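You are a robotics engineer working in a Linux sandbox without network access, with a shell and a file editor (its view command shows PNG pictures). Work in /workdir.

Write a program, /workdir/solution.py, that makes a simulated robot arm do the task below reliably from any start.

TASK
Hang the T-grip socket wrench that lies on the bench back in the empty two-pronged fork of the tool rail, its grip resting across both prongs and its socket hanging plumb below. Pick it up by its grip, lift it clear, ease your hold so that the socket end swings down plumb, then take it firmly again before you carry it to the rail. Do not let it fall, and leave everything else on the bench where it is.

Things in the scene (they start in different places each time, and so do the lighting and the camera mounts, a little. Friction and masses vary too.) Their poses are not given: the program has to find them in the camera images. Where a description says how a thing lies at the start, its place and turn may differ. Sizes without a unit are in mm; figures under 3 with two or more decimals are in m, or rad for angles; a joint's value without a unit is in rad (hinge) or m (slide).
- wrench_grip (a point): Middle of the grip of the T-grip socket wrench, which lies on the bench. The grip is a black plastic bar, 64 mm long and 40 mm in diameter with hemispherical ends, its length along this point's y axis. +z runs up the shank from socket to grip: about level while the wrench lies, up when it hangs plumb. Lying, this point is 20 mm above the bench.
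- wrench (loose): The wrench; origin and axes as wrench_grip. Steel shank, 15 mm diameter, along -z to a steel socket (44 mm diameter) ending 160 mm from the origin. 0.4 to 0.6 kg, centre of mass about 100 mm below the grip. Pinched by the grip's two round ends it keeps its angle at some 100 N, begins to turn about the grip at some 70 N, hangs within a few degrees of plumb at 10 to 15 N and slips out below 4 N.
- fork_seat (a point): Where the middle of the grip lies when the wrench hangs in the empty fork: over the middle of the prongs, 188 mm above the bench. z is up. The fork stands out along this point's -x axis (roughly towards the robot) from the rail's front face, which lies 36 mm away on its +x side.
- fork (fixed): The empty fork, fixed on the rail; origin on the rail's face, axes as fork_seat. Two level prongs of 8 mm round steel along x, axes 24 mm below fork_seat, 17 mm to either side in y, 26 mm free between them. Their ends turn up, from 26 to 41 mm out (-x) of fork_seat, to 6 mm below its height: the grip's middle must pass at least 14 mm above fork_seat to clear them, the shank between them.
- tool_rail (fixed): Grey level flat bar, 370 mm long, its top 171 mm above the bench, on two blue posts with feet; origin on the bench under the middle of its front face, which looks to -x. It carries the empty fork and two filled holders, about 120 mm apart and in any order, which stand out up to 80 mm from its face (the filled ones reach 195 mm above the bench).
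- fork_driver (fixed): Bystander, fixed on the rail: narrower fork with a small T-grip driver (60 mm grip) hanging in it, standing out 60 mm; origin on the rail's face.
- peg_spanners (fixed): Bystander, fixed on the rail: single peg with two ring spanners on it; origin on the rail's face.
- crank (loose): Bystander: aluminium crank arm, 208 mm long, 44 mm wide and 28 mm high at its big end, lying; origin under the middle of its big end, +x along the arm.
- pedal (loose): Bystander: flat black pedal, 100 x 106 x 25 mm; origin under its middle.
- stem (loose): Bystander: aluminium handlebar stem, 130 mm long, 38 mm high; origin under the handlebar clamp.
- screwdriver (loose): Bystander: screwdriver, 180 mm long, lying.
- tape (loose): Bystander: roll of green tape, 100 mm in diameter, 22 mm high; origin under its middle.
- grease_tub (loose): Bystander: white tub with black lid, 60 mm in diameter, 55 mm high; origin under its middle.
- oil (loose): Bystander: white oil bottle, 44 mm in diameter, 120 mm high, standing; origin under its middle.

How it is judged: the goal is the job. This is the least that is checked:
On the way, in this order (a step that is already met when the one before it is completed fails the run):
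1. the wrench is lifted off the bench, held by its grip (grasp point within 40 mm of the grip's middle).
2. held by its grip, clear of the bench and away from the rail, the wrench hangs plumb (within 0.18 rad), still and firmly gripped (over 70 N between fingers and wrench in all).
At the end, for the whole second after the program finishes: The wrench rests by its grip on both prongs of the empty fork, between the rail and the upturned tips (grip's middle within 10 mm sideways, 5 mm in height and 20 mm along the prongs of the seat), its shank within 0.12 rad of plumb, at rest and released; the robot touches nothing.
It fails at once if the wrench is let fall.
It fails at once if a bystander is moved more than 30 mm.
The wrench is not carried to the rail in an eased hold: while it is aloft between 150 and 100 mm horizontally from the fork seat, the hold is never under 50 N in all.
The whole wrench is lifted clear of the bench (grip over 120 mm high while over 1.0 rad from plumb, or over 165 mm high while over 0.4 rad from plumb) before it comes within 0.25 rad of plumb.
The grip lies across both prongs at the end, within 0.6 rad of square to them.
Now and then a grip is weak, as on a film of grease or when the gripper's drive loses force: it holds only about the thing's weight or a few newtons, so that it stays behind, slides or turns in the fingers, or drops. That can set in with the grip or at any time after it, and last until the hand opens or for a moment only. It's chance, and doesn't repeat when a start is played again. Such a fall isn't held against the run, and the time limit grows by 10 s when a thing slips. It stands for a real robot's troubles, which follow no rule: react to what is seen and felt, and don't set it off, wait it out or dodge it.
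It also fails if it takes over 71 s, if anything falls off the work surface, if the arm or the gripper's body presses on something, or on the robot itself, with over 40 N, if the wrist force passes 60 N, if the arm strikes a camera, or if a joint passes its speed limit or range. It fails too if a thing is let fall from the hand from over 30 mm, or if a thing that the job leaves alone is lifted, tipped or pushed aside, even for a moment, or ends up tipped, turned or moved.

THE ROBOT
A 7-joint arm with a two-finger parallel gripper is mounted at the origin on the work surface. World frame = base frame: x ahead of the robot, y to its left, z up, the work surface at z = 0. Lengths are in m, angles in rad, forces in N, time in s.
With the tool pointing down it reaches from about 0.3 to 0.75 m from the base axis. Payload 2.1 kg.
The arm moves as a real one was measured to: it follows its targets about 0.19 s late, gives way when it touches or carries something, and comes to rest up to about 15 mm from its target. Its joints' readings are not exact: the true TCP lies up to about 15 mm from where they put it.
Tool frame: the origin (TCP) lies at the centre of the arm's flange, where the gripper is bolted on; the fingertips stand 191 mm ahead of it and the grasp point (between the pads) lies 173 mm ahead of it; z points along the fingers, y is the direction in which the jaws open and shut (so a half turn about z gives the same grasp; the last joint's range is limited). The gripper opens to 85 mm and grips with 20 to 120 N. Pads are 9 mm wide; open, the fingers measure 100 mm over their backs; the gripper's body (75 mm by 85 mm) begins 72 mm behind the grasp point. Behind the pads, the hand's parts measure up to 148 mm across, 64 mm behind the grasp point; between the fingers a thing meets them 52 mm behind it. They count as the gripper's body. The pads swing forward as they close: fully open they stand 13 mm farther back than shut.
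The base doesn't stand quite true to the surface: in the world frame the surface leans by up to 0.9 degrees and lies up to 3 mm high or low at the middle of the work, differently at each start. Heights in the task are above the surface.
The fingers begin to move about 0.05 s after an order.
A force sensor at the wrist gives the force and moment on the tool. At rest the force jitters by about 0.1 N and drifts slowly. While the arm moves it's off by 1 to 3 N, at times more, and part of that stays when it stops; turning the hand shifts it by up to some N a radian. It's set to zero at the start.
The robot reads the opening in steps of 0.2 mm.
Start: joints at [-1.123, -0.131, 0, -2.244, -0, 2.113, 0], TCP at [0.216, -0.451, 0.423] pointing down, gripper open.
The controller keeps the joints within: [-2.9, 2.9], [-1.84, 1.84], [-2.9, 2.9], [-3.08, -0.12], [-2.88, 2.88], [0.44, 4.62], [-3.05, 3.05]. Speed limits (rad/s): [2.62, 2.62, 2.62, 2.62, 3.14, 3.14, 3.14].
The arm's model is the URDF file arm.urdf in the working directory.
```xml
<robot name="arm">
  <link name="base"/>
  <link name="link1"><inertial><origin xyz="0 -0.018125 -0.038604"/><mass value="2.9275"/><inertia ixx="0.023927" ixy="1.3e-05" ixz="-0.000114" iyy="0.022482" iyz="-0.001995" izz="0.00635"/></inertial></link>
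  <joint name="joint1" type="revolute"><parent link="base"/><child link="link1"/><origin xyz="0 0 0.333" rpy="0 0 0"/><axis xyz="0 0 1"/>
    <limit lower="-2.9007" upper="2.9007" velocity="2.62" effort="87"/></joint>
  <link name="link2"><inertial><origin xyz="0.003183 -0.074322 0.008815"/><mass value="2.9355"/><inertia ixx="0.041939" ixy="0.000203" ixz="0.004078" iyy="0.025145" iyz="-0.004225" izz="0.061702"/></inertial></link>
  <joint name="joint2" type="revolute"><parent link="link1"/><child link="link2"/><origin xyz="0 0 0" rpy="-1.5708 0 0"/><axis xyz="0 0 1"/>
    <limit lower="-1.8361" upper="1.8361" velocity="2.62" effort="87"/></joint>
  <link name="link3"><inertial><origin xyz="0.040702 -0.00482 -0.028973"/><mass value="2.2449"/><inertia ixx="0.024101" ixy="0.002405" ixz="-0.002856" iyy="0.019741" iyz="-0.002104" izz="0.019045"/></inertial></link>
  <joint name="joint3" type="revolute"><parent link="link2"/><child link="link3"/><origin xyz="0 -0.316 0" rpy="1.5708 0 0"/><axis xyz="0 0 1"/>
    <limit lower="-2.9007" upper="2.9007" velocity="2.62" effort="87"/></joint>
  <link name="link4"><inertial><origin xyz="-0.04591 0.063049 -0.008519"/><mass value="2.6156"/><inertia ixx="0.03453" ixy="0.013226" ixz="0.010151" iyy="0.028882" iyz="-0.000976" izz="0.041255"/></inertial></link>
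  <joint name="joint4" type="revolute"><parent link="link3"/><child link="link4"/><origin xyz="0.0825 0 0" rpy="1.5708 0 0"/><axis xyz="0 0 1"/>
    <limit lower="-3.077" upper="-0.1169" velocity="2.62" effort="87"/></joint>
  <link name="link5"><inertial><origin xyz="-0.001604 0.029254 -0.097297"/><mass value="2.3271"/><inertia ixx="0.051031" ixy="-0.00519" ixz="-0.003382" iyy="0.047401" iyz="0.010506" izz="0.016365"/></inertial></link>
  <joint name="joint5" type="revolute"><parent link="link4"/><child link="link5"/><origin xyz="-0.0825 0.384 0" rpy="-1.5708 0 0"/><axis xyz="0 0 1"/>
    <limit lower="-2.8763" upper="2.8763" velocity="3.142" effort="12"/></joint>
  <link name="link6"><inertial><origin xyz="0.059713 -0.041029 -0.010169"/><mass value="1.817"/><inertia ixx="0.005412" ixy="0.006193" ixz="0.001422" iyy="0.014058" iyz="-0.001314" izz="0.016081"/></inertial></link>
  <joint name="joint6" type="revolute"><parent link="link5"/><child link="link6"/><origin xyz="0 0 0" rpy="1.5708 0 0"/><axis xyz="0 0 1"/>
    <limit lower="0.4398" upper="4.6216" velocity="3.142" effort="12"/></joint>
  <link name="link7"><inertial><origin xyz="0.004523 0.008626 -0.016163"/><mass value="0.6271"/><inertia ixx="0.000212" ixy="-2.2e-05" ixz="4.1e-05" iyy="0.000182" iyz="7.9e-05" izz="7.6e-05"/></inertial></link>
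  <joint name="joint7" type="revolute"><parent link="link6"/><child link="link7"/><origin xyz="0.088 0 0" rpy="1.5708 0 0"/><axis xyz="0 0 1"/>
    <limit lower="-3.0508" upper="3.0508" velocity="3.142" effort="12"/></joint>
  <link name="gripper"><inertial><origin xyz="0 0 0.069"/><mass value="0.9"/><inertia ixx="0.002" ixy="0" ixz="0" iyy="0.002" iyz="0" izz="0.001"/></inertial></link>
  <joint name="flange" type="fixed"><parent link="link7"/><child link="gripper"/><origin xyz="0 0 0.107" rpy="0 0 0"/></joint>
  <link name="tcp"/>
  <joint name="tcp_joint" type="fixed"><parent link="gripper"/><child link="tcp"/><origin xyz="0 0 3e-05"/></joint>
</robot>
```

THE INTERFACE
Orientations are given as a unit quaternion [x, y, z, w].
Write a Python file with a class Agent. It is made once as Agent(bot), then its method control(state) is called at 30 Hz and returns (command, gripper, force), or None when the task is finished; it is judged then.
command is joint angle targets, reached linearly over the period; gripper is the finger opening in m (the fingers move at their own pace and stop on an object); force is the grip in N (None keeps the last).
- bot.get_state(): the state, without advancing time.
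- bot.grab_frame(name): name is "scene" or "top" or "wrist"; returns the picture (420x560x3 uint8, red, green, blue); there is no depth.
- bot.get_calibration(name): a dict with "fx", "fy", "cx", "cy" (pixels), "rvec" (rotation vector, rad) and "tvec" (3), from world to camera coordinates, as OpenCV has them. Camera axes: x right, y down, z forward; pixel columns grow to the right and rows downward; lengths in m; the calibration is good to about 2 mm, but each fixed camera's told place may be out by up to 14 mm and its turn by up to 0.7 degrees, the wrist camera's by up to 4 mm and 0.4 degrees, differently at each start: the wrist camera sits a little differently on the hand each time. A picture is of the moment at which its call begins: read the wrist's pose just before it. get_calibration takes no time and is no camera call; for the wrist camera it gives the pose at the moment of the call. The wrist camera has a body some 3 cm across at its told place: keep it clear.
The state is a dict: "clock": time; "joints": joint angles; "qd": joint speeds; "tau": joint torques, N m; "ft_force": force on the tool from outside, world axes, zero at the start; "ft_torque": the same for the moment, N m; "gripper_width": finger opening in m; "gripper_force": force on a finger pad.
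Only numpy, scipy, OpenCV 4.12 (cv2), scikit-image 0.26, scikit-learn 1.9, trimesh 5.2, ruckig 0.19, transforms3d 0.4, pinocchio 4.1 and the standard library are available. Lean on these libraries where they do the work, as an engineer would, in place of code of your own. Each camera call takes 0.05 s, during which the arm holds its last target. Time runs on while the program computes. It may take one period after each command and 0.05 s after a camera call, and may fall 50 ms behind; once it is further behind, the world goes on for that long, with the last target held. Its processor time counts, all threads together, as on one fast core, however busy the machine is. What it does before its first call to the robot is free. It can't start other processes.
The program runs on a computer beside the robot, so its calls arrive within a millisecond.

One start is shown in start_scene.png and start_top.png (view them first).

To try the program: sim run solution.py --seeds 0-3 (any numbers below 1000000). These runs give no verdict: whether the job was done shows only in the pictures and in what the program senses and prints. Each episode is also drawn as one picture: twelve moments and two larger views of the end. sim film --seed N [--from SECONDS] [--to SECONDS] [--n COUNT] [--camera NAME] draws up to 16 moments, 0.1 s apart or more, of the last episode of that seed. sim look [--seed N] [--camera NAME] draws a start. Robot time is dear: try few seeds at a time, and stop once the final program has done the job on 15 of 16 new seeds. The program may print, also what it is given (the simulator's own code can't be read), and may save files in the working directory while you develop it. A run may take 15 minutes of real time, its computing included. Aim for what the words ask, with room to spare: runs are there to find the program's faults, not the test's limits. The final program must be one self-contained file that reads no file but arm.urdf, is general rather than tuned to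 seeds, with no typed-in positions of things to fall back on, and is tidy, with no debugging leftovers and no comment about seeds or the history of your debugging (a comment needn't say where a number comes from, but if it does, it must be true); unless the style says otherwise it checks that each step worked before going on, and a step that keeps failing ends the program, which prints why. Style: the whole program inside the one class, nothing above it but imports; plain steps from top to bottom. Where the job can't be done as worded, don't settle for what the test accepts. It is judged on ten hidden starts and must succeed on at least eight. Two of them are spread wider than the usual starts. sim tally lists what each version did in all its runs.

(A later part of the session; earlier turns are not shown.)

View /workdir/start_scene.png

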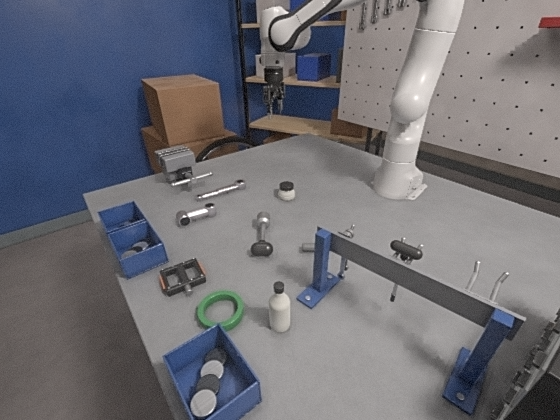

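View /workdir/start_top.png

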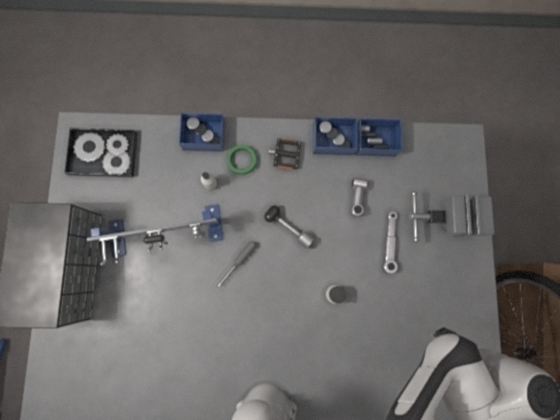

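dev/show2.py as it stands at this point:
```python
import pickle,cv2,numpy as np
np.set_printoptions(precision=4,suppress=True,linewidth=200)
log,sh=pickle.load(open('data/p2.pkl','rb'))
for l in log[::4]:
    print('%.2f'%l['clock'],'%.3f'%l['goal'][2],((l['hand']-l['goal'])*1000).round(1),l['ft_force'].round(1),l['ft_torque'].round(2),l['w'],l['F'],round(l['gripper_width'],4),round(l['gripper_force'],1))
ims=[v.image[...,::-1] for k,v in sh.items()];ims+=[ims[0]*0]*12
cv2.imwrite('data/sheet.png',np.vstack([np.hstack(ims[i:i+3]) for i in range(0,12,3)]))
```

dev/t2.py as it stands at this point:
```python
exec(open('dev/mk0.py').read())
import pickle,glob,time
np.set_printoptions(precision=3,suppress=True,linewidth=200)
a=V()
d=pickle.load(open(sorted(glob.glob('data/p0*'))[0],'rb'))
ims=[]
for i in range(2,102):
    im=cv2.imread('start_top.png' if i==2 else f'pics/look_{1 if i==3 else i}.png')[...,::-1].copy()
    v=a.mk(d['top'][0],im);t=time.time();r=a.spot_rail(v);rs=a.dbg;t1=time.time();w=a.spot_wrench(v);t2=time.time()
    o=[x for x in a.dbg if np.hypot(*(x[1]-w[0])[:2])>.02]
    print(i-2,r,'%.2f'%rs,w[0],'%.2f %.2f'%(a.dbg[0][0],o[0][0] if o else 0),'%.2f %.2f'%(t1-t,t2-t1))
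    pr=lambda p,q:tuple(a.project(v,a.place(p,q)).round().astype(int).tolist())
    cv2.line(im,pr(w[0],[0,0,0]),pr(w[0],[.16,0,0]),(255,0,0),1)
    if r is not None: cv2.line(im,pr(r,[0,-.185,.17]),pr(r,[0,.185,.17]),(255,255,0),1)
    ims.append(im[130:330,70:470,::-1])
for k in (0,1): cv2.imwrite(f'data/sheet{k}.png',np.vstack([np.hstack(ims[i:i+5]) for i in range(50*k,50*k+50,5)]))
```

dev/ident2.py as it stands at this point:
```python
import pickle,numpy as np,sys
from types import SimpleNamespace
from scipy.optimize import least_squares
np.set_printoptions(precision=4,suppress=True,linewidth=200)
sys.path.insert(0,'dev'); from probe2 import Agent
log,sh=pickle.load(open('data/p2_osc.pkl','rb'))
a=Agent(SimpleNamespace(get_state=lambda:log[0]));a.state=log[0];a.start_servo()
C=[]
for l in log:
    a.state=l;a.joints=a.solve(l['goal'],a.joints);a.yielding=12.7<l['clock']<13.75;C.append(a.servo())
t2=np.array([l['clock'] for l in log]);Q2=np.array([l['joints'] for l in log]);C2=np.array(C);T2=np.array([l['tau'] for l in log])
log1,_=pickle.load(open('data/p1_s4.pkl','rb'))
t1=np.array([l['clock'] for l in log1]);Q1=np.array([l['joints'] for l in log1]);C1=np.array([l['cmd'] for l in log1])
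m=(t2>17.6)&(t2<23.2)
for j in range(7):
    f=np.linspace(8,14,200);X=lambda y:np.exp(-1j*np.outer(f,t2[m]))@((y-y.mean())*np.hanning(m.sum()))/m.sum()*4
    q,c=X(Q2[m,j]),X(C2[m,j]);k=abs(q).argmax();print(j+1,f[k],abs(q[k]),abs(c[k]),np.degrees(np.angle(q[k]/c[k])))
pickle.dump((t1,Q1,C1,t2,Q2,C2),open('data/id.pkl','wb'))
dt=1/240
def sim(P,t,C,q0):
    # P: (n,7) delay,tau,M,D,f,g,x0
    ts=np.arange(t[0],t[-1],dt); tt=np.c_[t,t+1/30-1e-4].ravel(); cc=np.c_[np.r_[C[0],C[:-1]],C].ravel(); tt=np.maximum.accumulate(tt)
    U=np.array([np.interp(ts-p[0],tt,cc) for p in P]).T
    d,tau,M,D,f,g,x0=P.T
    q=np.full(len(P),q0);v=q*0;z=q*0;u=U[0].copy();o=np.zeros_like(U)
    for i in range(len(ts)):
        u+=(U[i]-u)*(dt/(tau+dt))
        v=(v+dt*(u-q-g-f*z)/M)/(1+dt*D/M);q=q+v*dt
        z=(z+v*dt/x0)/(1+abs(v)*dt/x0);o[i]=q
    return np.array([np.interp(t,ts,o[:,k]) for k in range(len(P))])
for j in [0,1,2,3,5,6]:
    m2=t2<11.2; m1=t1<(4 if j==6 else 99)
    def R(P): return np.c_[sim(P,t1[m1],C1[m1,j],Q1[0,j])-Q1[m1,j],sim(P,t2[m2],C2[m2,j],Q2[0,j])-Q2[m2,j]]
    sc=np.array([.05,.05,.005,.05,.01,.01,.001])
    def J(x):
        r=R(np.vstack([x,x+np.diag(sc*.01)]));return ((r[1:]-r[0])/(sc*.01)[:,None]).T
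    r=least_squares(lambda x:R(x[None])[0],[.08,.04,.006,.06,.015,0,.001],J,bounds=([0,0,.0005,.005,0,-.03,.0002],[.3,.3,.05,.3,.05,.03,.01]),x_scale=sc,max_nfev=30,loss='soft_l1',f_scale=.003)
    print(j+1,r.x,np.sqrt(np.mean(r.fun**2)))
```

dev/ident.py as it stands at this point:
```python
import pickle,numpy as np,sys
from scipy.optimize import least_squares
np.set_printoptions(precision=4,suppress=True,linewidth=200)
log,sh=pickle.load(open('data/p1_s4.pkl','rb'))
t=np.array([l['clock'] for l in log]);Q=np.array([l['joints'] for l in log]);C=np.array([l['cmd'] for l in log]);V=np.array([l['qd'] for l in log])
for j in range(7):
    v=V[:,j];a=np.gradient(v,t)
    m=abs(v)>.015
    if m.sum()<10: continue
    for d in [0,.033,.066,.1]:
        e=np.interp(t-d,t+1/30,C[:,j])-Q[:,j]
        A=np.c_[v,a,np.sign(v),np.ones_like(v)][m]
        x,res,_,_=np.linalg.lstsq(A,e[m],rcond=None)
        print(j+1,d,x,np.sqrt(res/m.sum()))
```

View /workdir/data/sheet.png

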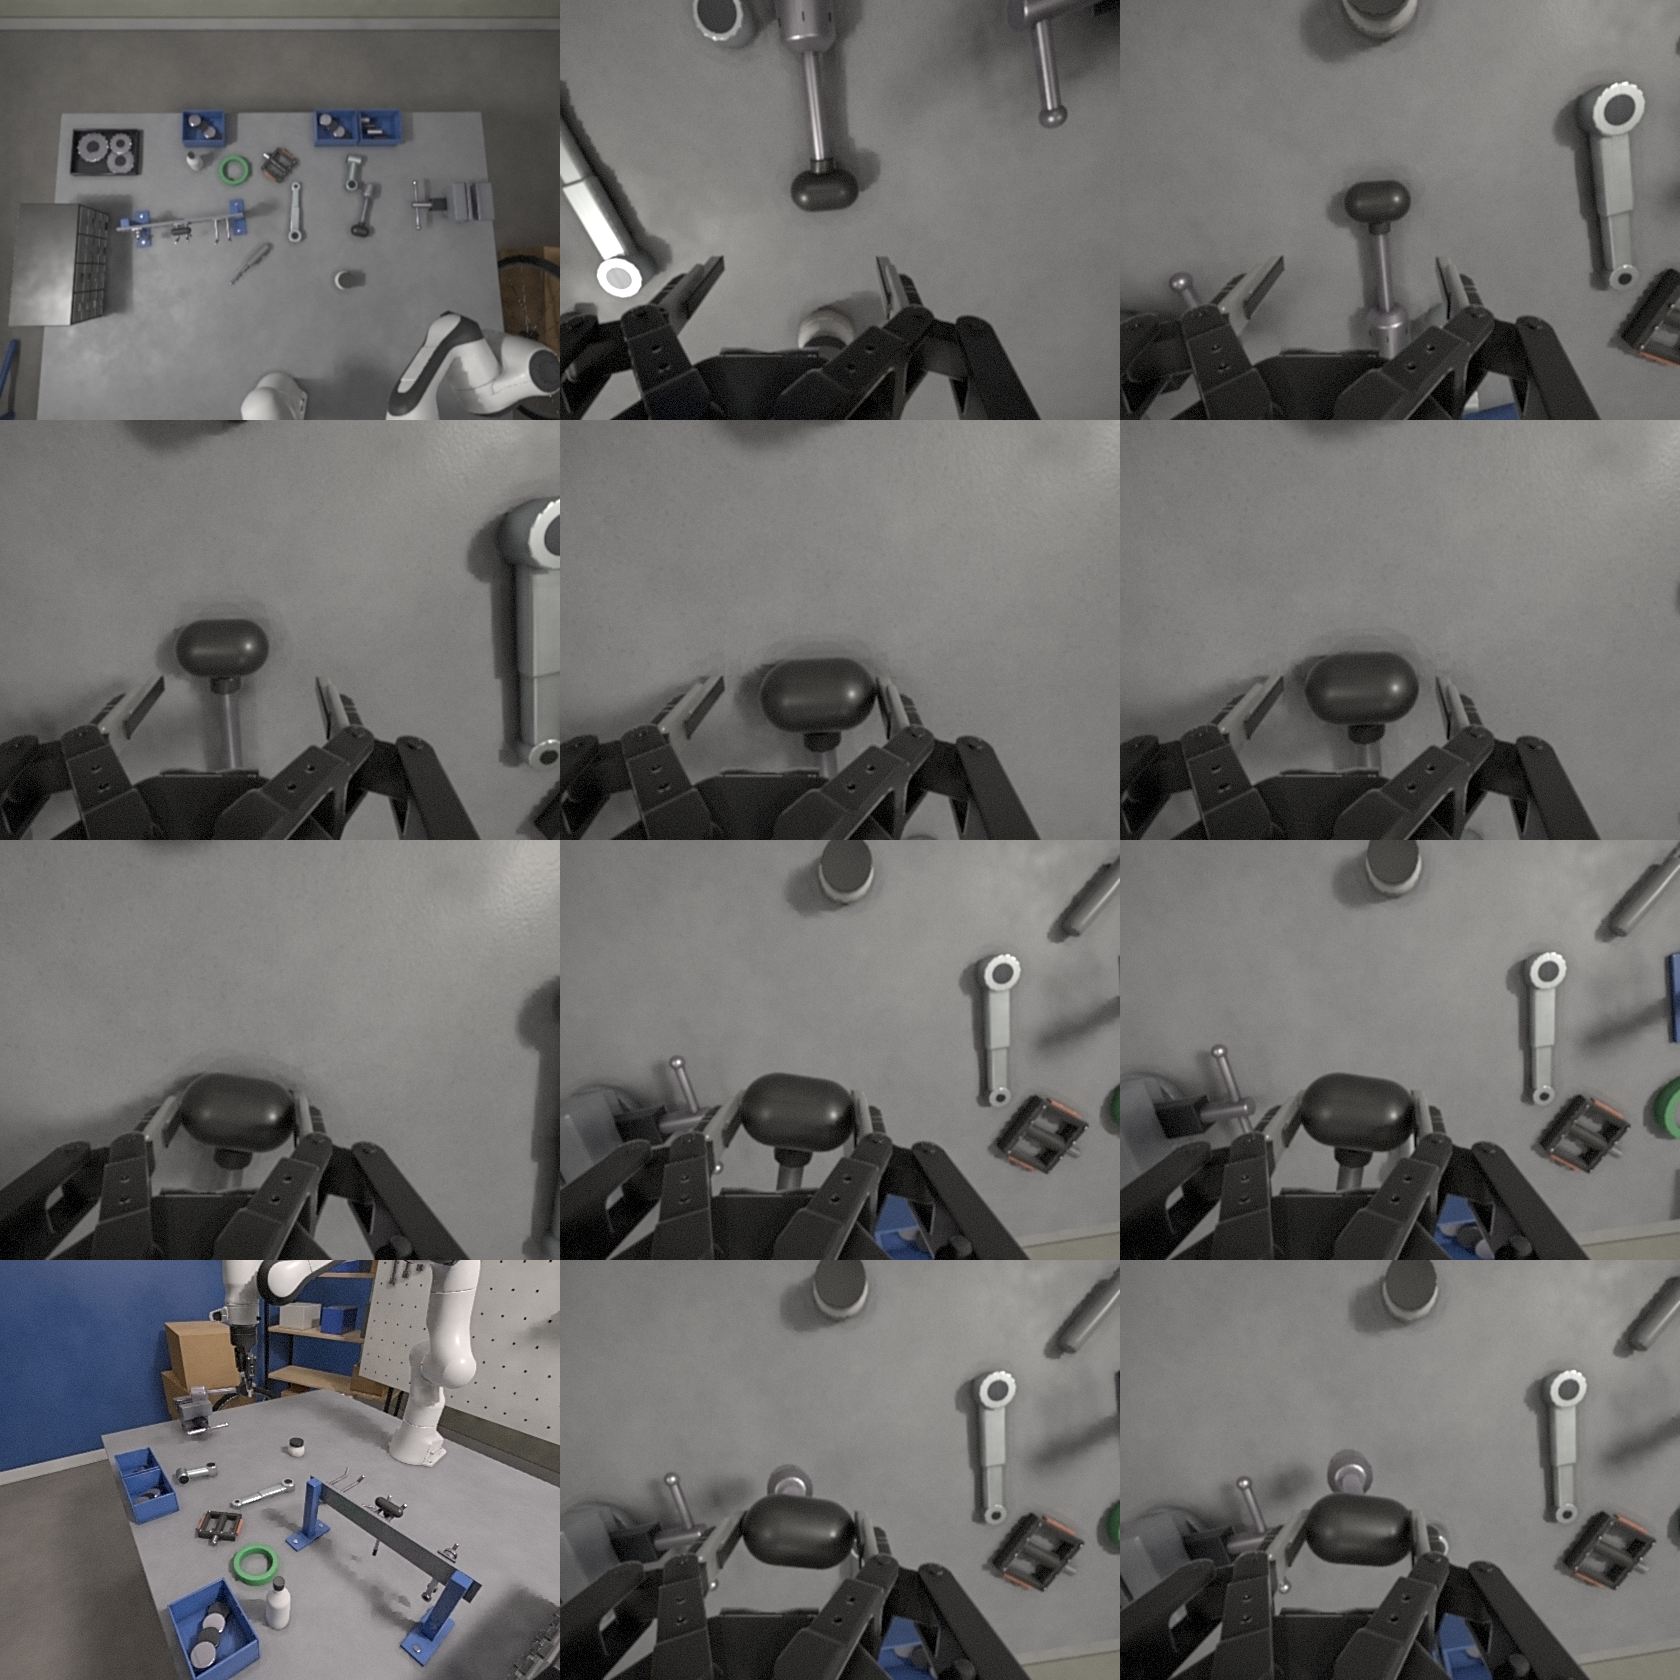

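```bash
cd /workdir; cp data/p2.pkl data/p2_osc2.pkl; cat > dev/plot.py <<'E'
import numpy as np,cv2
def plot(panels,fn,W=1800,H=230):
    out=[]
    for title,t,ys in panels:
        im=np.full((H,W,3),255,np.uint8);lo=min(np.min(y) for y in ys);hi=max(np.max(y) for y in ys)+1e-9
        X=lambda t_:((t_-t[0])/(t[-1]-t[0])*(W-1));Y=lambda y:(H-10-(y-lo)/(hi-lo)*(H-30))
        for s in np.arange(np.ceil(t[0]),t[-1]):
            cv2.line(im,(int(X(s)),0),(int(X(s)),H),(230,230,230));cv2.putText(im,str(int(s)),(int(X(s)),H-2),0,.35,(0,0,0))
        cv2.line(im,(0,int(Y(0))),(W,int(Y(0))),(180,180,180))
        for y,c in zip(ys,[(0,0,220),(0,150,0),(220,0,0),(0,0,0),(200,0,200)]): cv2.polylines(im,[np.c_[X(t),Y(y)].astype(np.int32)],False,c,1,cv2.LINE_AA)
        cv2.putText(im,'%s  [%.4g, %.4g]'%(title,lo,hi),(5,14),0,.5,(0,0,0));out.append(im)
    cv2.imwrite(fn,np.vstack(out))
E
python - <<'E'
import pickle,numpy as np,sys
sys.path.insert(0,'dev');from plot import plot
log,_=pickle.load(open('data/p2.pkl','rb'))
g=lambda k:np.array([l[k] for l in log])
t=g('clock');F=np.array([0.013, 0.015, 0.015, 0.021, 0.015, 0.023, 0.016])
c=g('trim')+.75*F*g('drag');e=g('joints')-g('q');m=t<18.5
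plot([('j%d cmd-ref(red) q-ref(green)'%(j+1),t[m],[c[m,j]*1e3,np.clip(e[m,j],-.04,.04)*1e3]) for j in (0,1,2,3,5,6)]+[('tau 1,3,7',t[m],[g('tau')[m,0],g('tau')[m,2],g('tau')[m,6]])],'data/sheet.png')
E
```

View /workdir/data/sheet.png

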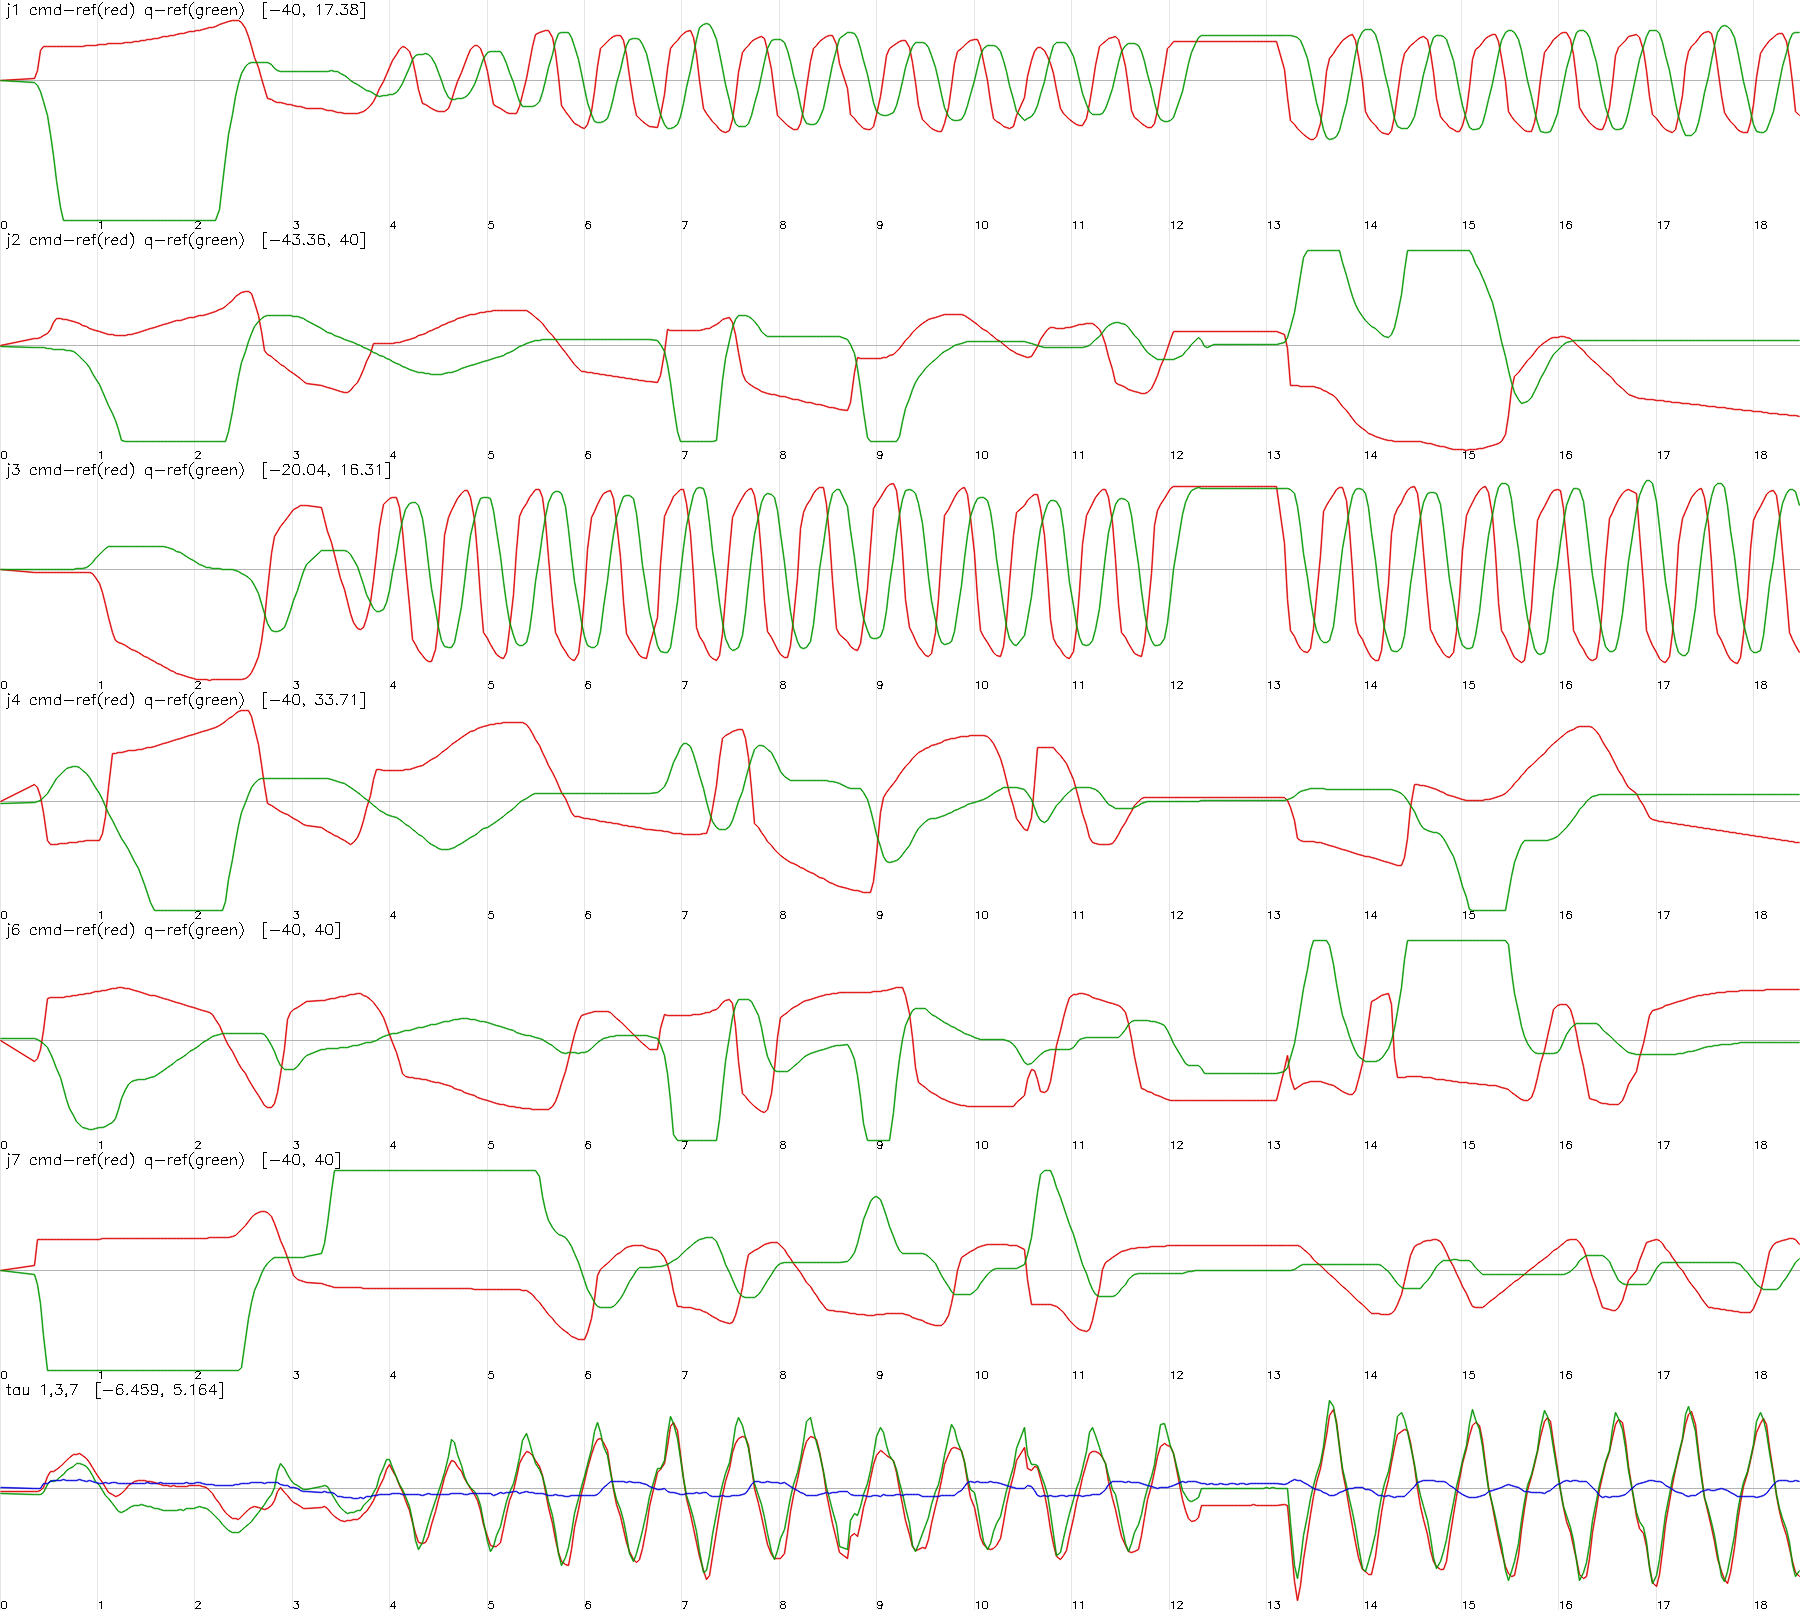

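```bash
cd /workdir; cat > dev/ctl.py <<'E'
import numpy as np, itertools
rng=np.random.default_rng(0)
N=600
M=rng.uniform(.003,.010,N);D=2*np.sqrt(M)*rng.uniform(.3,.7,N);f=rng.uniform(.002,.028,N);dl=np.clip(rng.uniform(.17,.22,N)-D,.05,1);g0=rng.uniform(-.01,.01,N)
amp=rng.choice([.002,.005,.015,.05,.2],N)*rng.choice([-1,1],N);gs=rng.uniform(-.05,.05,N);x0=rng.choice([.0002,.001,.003],N)
z0=rng.choice([-1.,1.],N);e0=rng.normal(0,.002,N)
def sim(ki,ks,ff,dead=.0005,fb=False):
    fh=ff*np.clip(f*rng.uniform(.6,2,N),.012,.024)
    dt=1/600;q=e0.copy();v=q*0;z=z0.copy();zc=z0.copy();I=f*z+g0+e0-fh*zc
    c=I+fh*zc;line=np.tile(c,(3000,1));nd=(dl/dt).astype(int);n=120;refs=[q*0]*8;up=I*fb;out=[];qs=[q]*4
    for k in range(130):
        u=min(1,(k+1)/24);r=amp*u**3*(10-15*u+6*u*u)
        refs.append(r);e=np.mean(refs[-9:-5],0)-q;qs.append(q)
        mv=abs(refs[-1]-refs[-9]);stuck=abs(qs[-1]-qs[-3])<.0002
        I=I+np.where(stuck,ks,ki)/30*np.sign(e)*np.clip(abs(e)-dead,0,.015)/(1+(mv/.02)**2)
        du=r+I*fb-up;up=r+I*fb
        zc=np.clip(zc+du/.002,-1,1)
        cn=r+I+fh*zc
        for i in range(20):
            line[n]=c+(cn-c)*(i+1)/20;cc=line[n-nd,np.arange(N)];n+=1
            v=(v+dt*(cc-q-g0-gs*q-f*z)/M)/(1+dt*(D+np.where(abs(z)<.9,.15,0))/M);q=q+v*dt
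            z=np.clip(z+v*dt/x0,-1,1)
        c=cn;out.append(q-amp)
    o=abs(np.array(out))*1000
    return [np.percentile(o[k],85).round(1) for k in (33,39,45,54,69,84)]+[np.percentile(o[100:].max(0),99.5).round(1)]
print('previous',*sim(2.5,2.5,.75,fb=True))
for ki,ks,ff in itertools.product([2,3],[3,5,7,9],[0,.5,.7]):
    print(ki,ks,ff,*sim(ki,ks,ff))
E
python dev/ctl.py
```

```text
previous 5.9 6.0 4.8 4.0 3.7 2.8 17.3
2 3 0 13.5 11.5 9.5 5.6 2.9 1.7 4.3
2 3 0.5 8.6 5.7 4.2 2.9 1.6 1.3 3.7
2 3 0.7 7.6 6.0 4.2 3.0 1.9 1.4 3.6
2 5 0 12.7 10.2 7.3 4.8 2.3 1.6 4.5
2 5 0.5 7.7 4.9 3.8 2.5 1.7 1.4 4.5
2 5 0.7 7.7 5.3 3.8 2.6 1.8 1.5 3.8
2 7 0 12.2 9.4 7.7 4.8 3.0 2.0 8.0
2 7 0.5 7.3 5.4 3.6 2.7 2.2 1.8 6.8
2 7 0.7 7.9 5.8 4.1 2.9 2.3 1.8 7.4
2 9 0 11.9 10.0 8.4 5.7 3.3 2.5 19.7
2 9 0.5 7.5 6.0 4.2 3.5 2.6 2.3 20.4
2 9 0.7 7.9 5.9 4.8 3.8 3.0 2.3 19.1
3 3 0 13.1 10.6 7.5 4.6 2.7 2.4 4.7
3 3 0.5 8.0 5.1 3.6 2.7 2.3 2.0 3.8
3 3 0.7 7.1 4.8 3.6 3.0 2.3 1.8 3.8
3 5 0 12.6 9.7 5.9 3.9 2.6 2.3 6.3
3 5 0.5 7.0 4.7 3.4 2.8 2.3 2.0 5.9
3 5 0.7 6.7 4.8 3.6 2.9 2.3 1.9 5.7
3 7 0 11.8 8.5 7.0 4.3 3.0 2.5 10.5
3 7 0.5 6.8 5.3 3.7 2.9 2.7 2.3 9.5
3 7 0.7 6.5 4.9 3.7 3.1 2.8 2.2 9.2
3 9 0 12.0 9.0 7.6 5.1 3.4 2.8 19.7
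3 9 0.5 7.1 5.3 4.0 3.6 3.2 2.8 20.3
3 9 0.7 7.1 5.5 4.1 3.8 3.1 2.9 21.1
```

```bash
cd /workdir; cat > dev/t3.py <<'E'
exec(open('dev/mk0.py').read())
import pickle,copy
np.set_printoptions(precision=4,suppress=True,linewidth=200)
a=V()
_,sh=pickle.load(open('data/p2_osc.pkl','rb'));_,sh2=pickle.load(open('data/p2_osc2.pkl','rb'))
_,s4=pickle.load(open('data/p1_s4.pkl','rb'));v4={s[0]:a.mk(s[2],s[3],s[4]) for s in s4}
for gam in (1,1.6,2.2):
  for vs,ks,p0 in ((sh,'abcde',[.5222,-.2916,.012,-.27]),(sh2,'abc',[.5222,-.2916,.012,-.27]),(v4,['w0','w1','w2'],[.487,.02,.02,-.21])):
    o=[]
    for k in ks:
        v=copy.copy(vs[k]);v.grey=(v.grey/128)**gam*128
        p,q=a.fit([v],a.wrench_outline,np.array(p0),(14,8,4,2,2));o.append('%.4f %.4f z%.4f %.3f q%.2f'%(*p,q))
    print(gam,' | '.join(o))
v=sh2['a'];p,q=a.fit([v],a.wrench_outline,np.array([.5222,-.2916,.012,-.27]),(14,8,4,2,2))
ims=[]
for v in (sh2['a'],sh2['b'],sh2['j']):
    im=cv2.resize(v.image[:340,130:370,::-1],None,fx=3,fy=3,interpolation=cv2.INTER_CUBIC)
    if v is not sh2['j']:
      for x in a.outline_pixels(v,a.wrench_outline(a.relative(p,v.eye)),p)[0]: cv2.circle(im,tuple(((x-[130,0]+.5)*3-.5).round().astype(int).tolist()),1,(0,0,255),-1)
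    ims.append(im)
cv2.imwrite('data/sheet.png',np.hstack(ims))
E
python dev/t3.py
```

View /workdir/data/sheet.png

```text
1 0.5222 -0.2921 z0.0115 -0.276 q0.79 | 0.5231 -0.2914 z0.0079 -0.266 q0.92 | 0.5230 -0.2917 z0.0149 -0.269 q0.93 | 0.5269 -0.2924 z0.0159 -0.278 q0.97 | 0.5268 -0.2923 z0.0158 -0.284 q0.98
1 0.5222 -0.2908 z0.0107 -0.270 q0.82 | 0.5226 -0.2928 z0.0103 -0.266 q0.89 | 0.5216 -0.2926 z0.0141 -0.268 q0.94
1 0.4863 0.0203 z0.0209 -0.189 q0.77 | 0.4903 0.0149 z0.0201 -0.267 q1.00 | 0.4900 0.0149 z0.0209 -0.263 q0.96
1.6 0.5225 -0.2922 z0.0129 -0.275 q0.81 | 0.5228 -0.2912 z0.0091 -0.267 q0.92 | 0.5213 -0.2913 z0.0172 -0.339 q0.70 | 0.5267 -0.2923 z0.0163 -0.279 q0.99 | 0.5267 -0.2922 z0.0163 -0.282 q1.00
1.6 0.5225 -0.2910 z0.0122 -0.270 q0.81 | 0.5222 -0.2924 z0.0122 -0.265 q0.89 | 0.5213 -0.2924 z0.0148 -0.269 q0.97
1.6 0.4867 0.0201 z0.0221 -0.188 q0.76 | 0.4900 0.0151 z0.0209 -0.268 q1.00 | 0.4896 0.0151 z0.0215 -0.210 q0.89
2.2 0.5228 -0.2922 z0.0140 -0.275 q0.81 | 0.5226 -0.2912 z0.0095 -0.351 q0.90 | 0.5208 -0.2912 z0.0178 -0.351 q0.64 | 0.5265 -0.2922 z0.0166 -0.280 q0.96 | 0.5265 -0.2920 z0.0167 -0.282 q0.98
2.2 0.5228 -0.2912 z0.0134 -0.271 q0.80 | 0.5219 -0.2922 z0.0132 -0.265 q0.89 | 0.5211 -0.2922 z0.0154 -0.270 q0.96
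2.2 0.4869 0.0200 z0.0230 -0.187 q0.86 | 0.4897 0.0152 z0.0217 -0.268 q1.00 | 0.4893 0.0153 z0.0223 -0.206 q0.93
```

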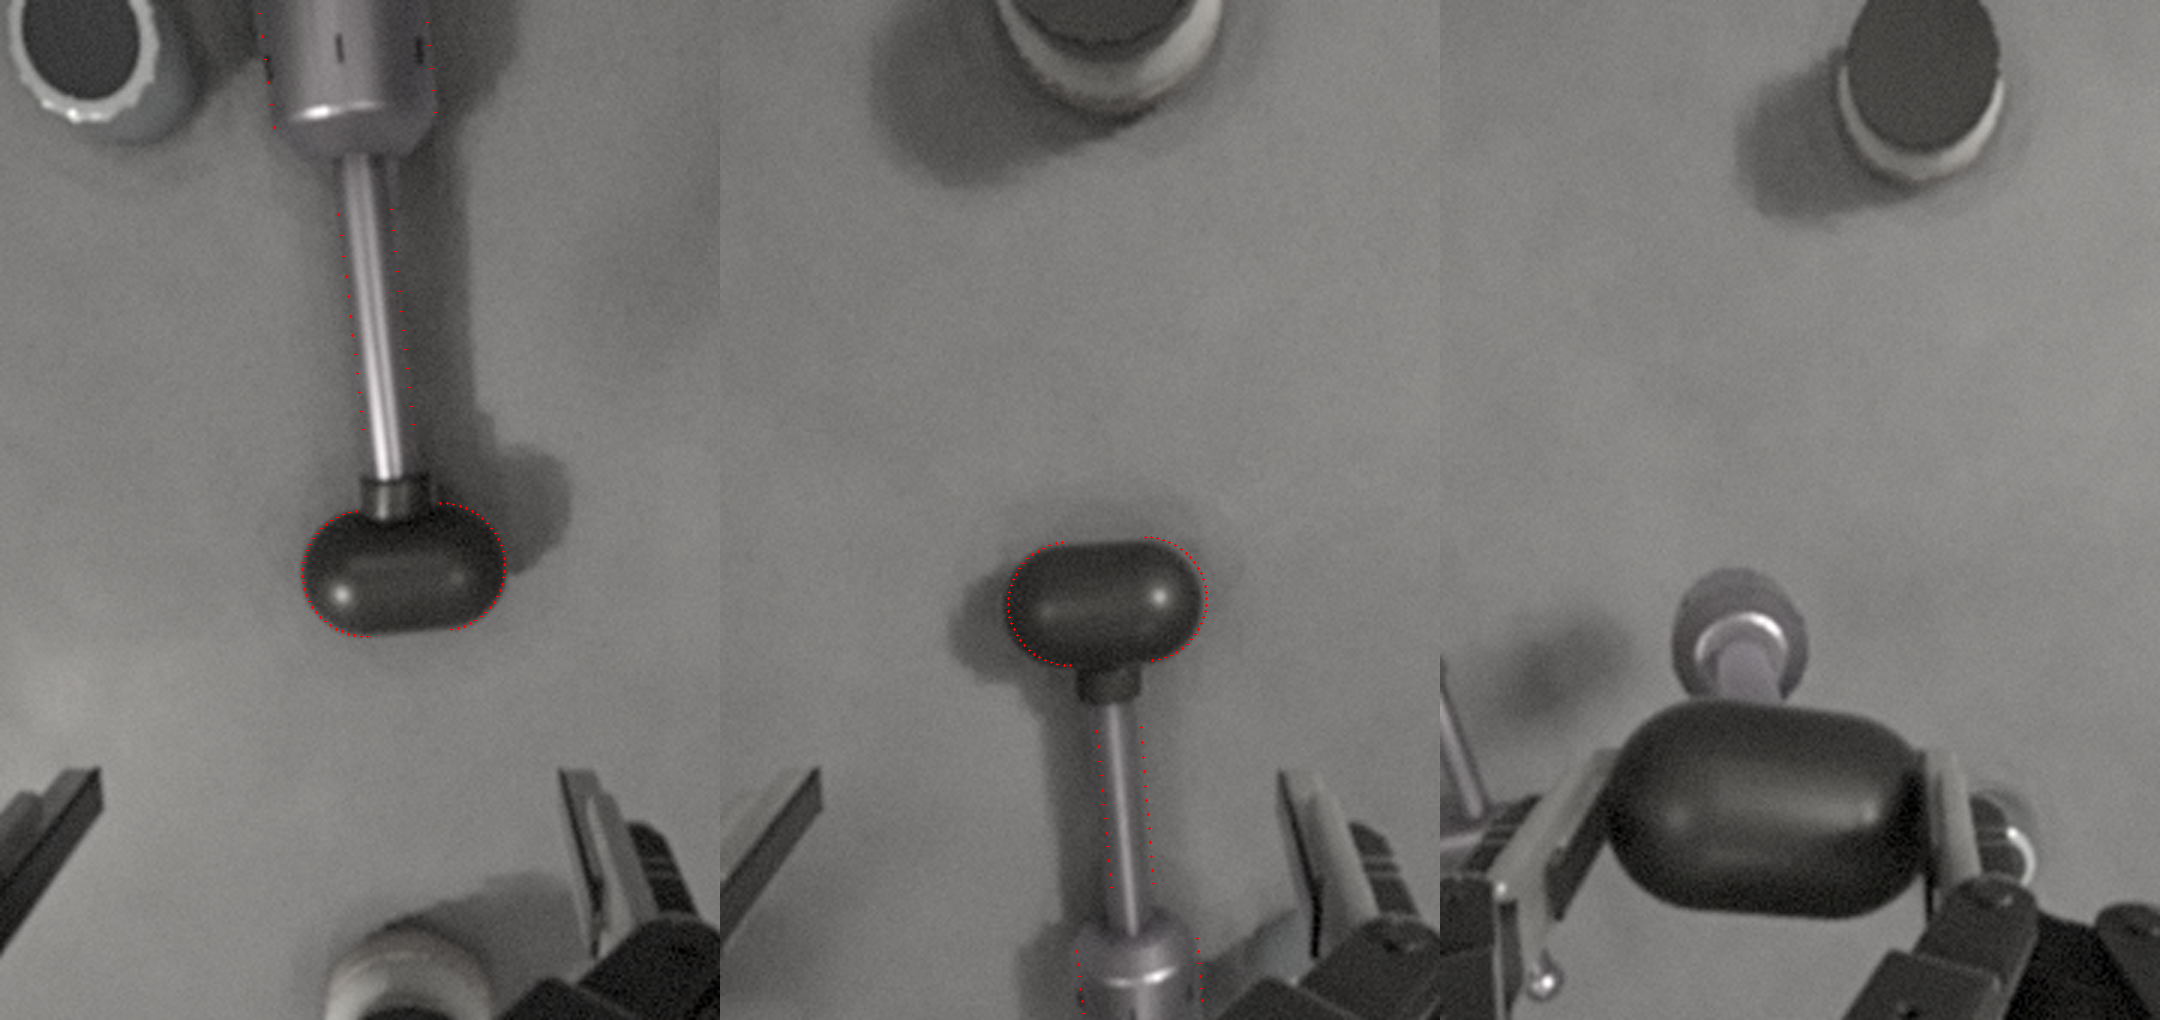

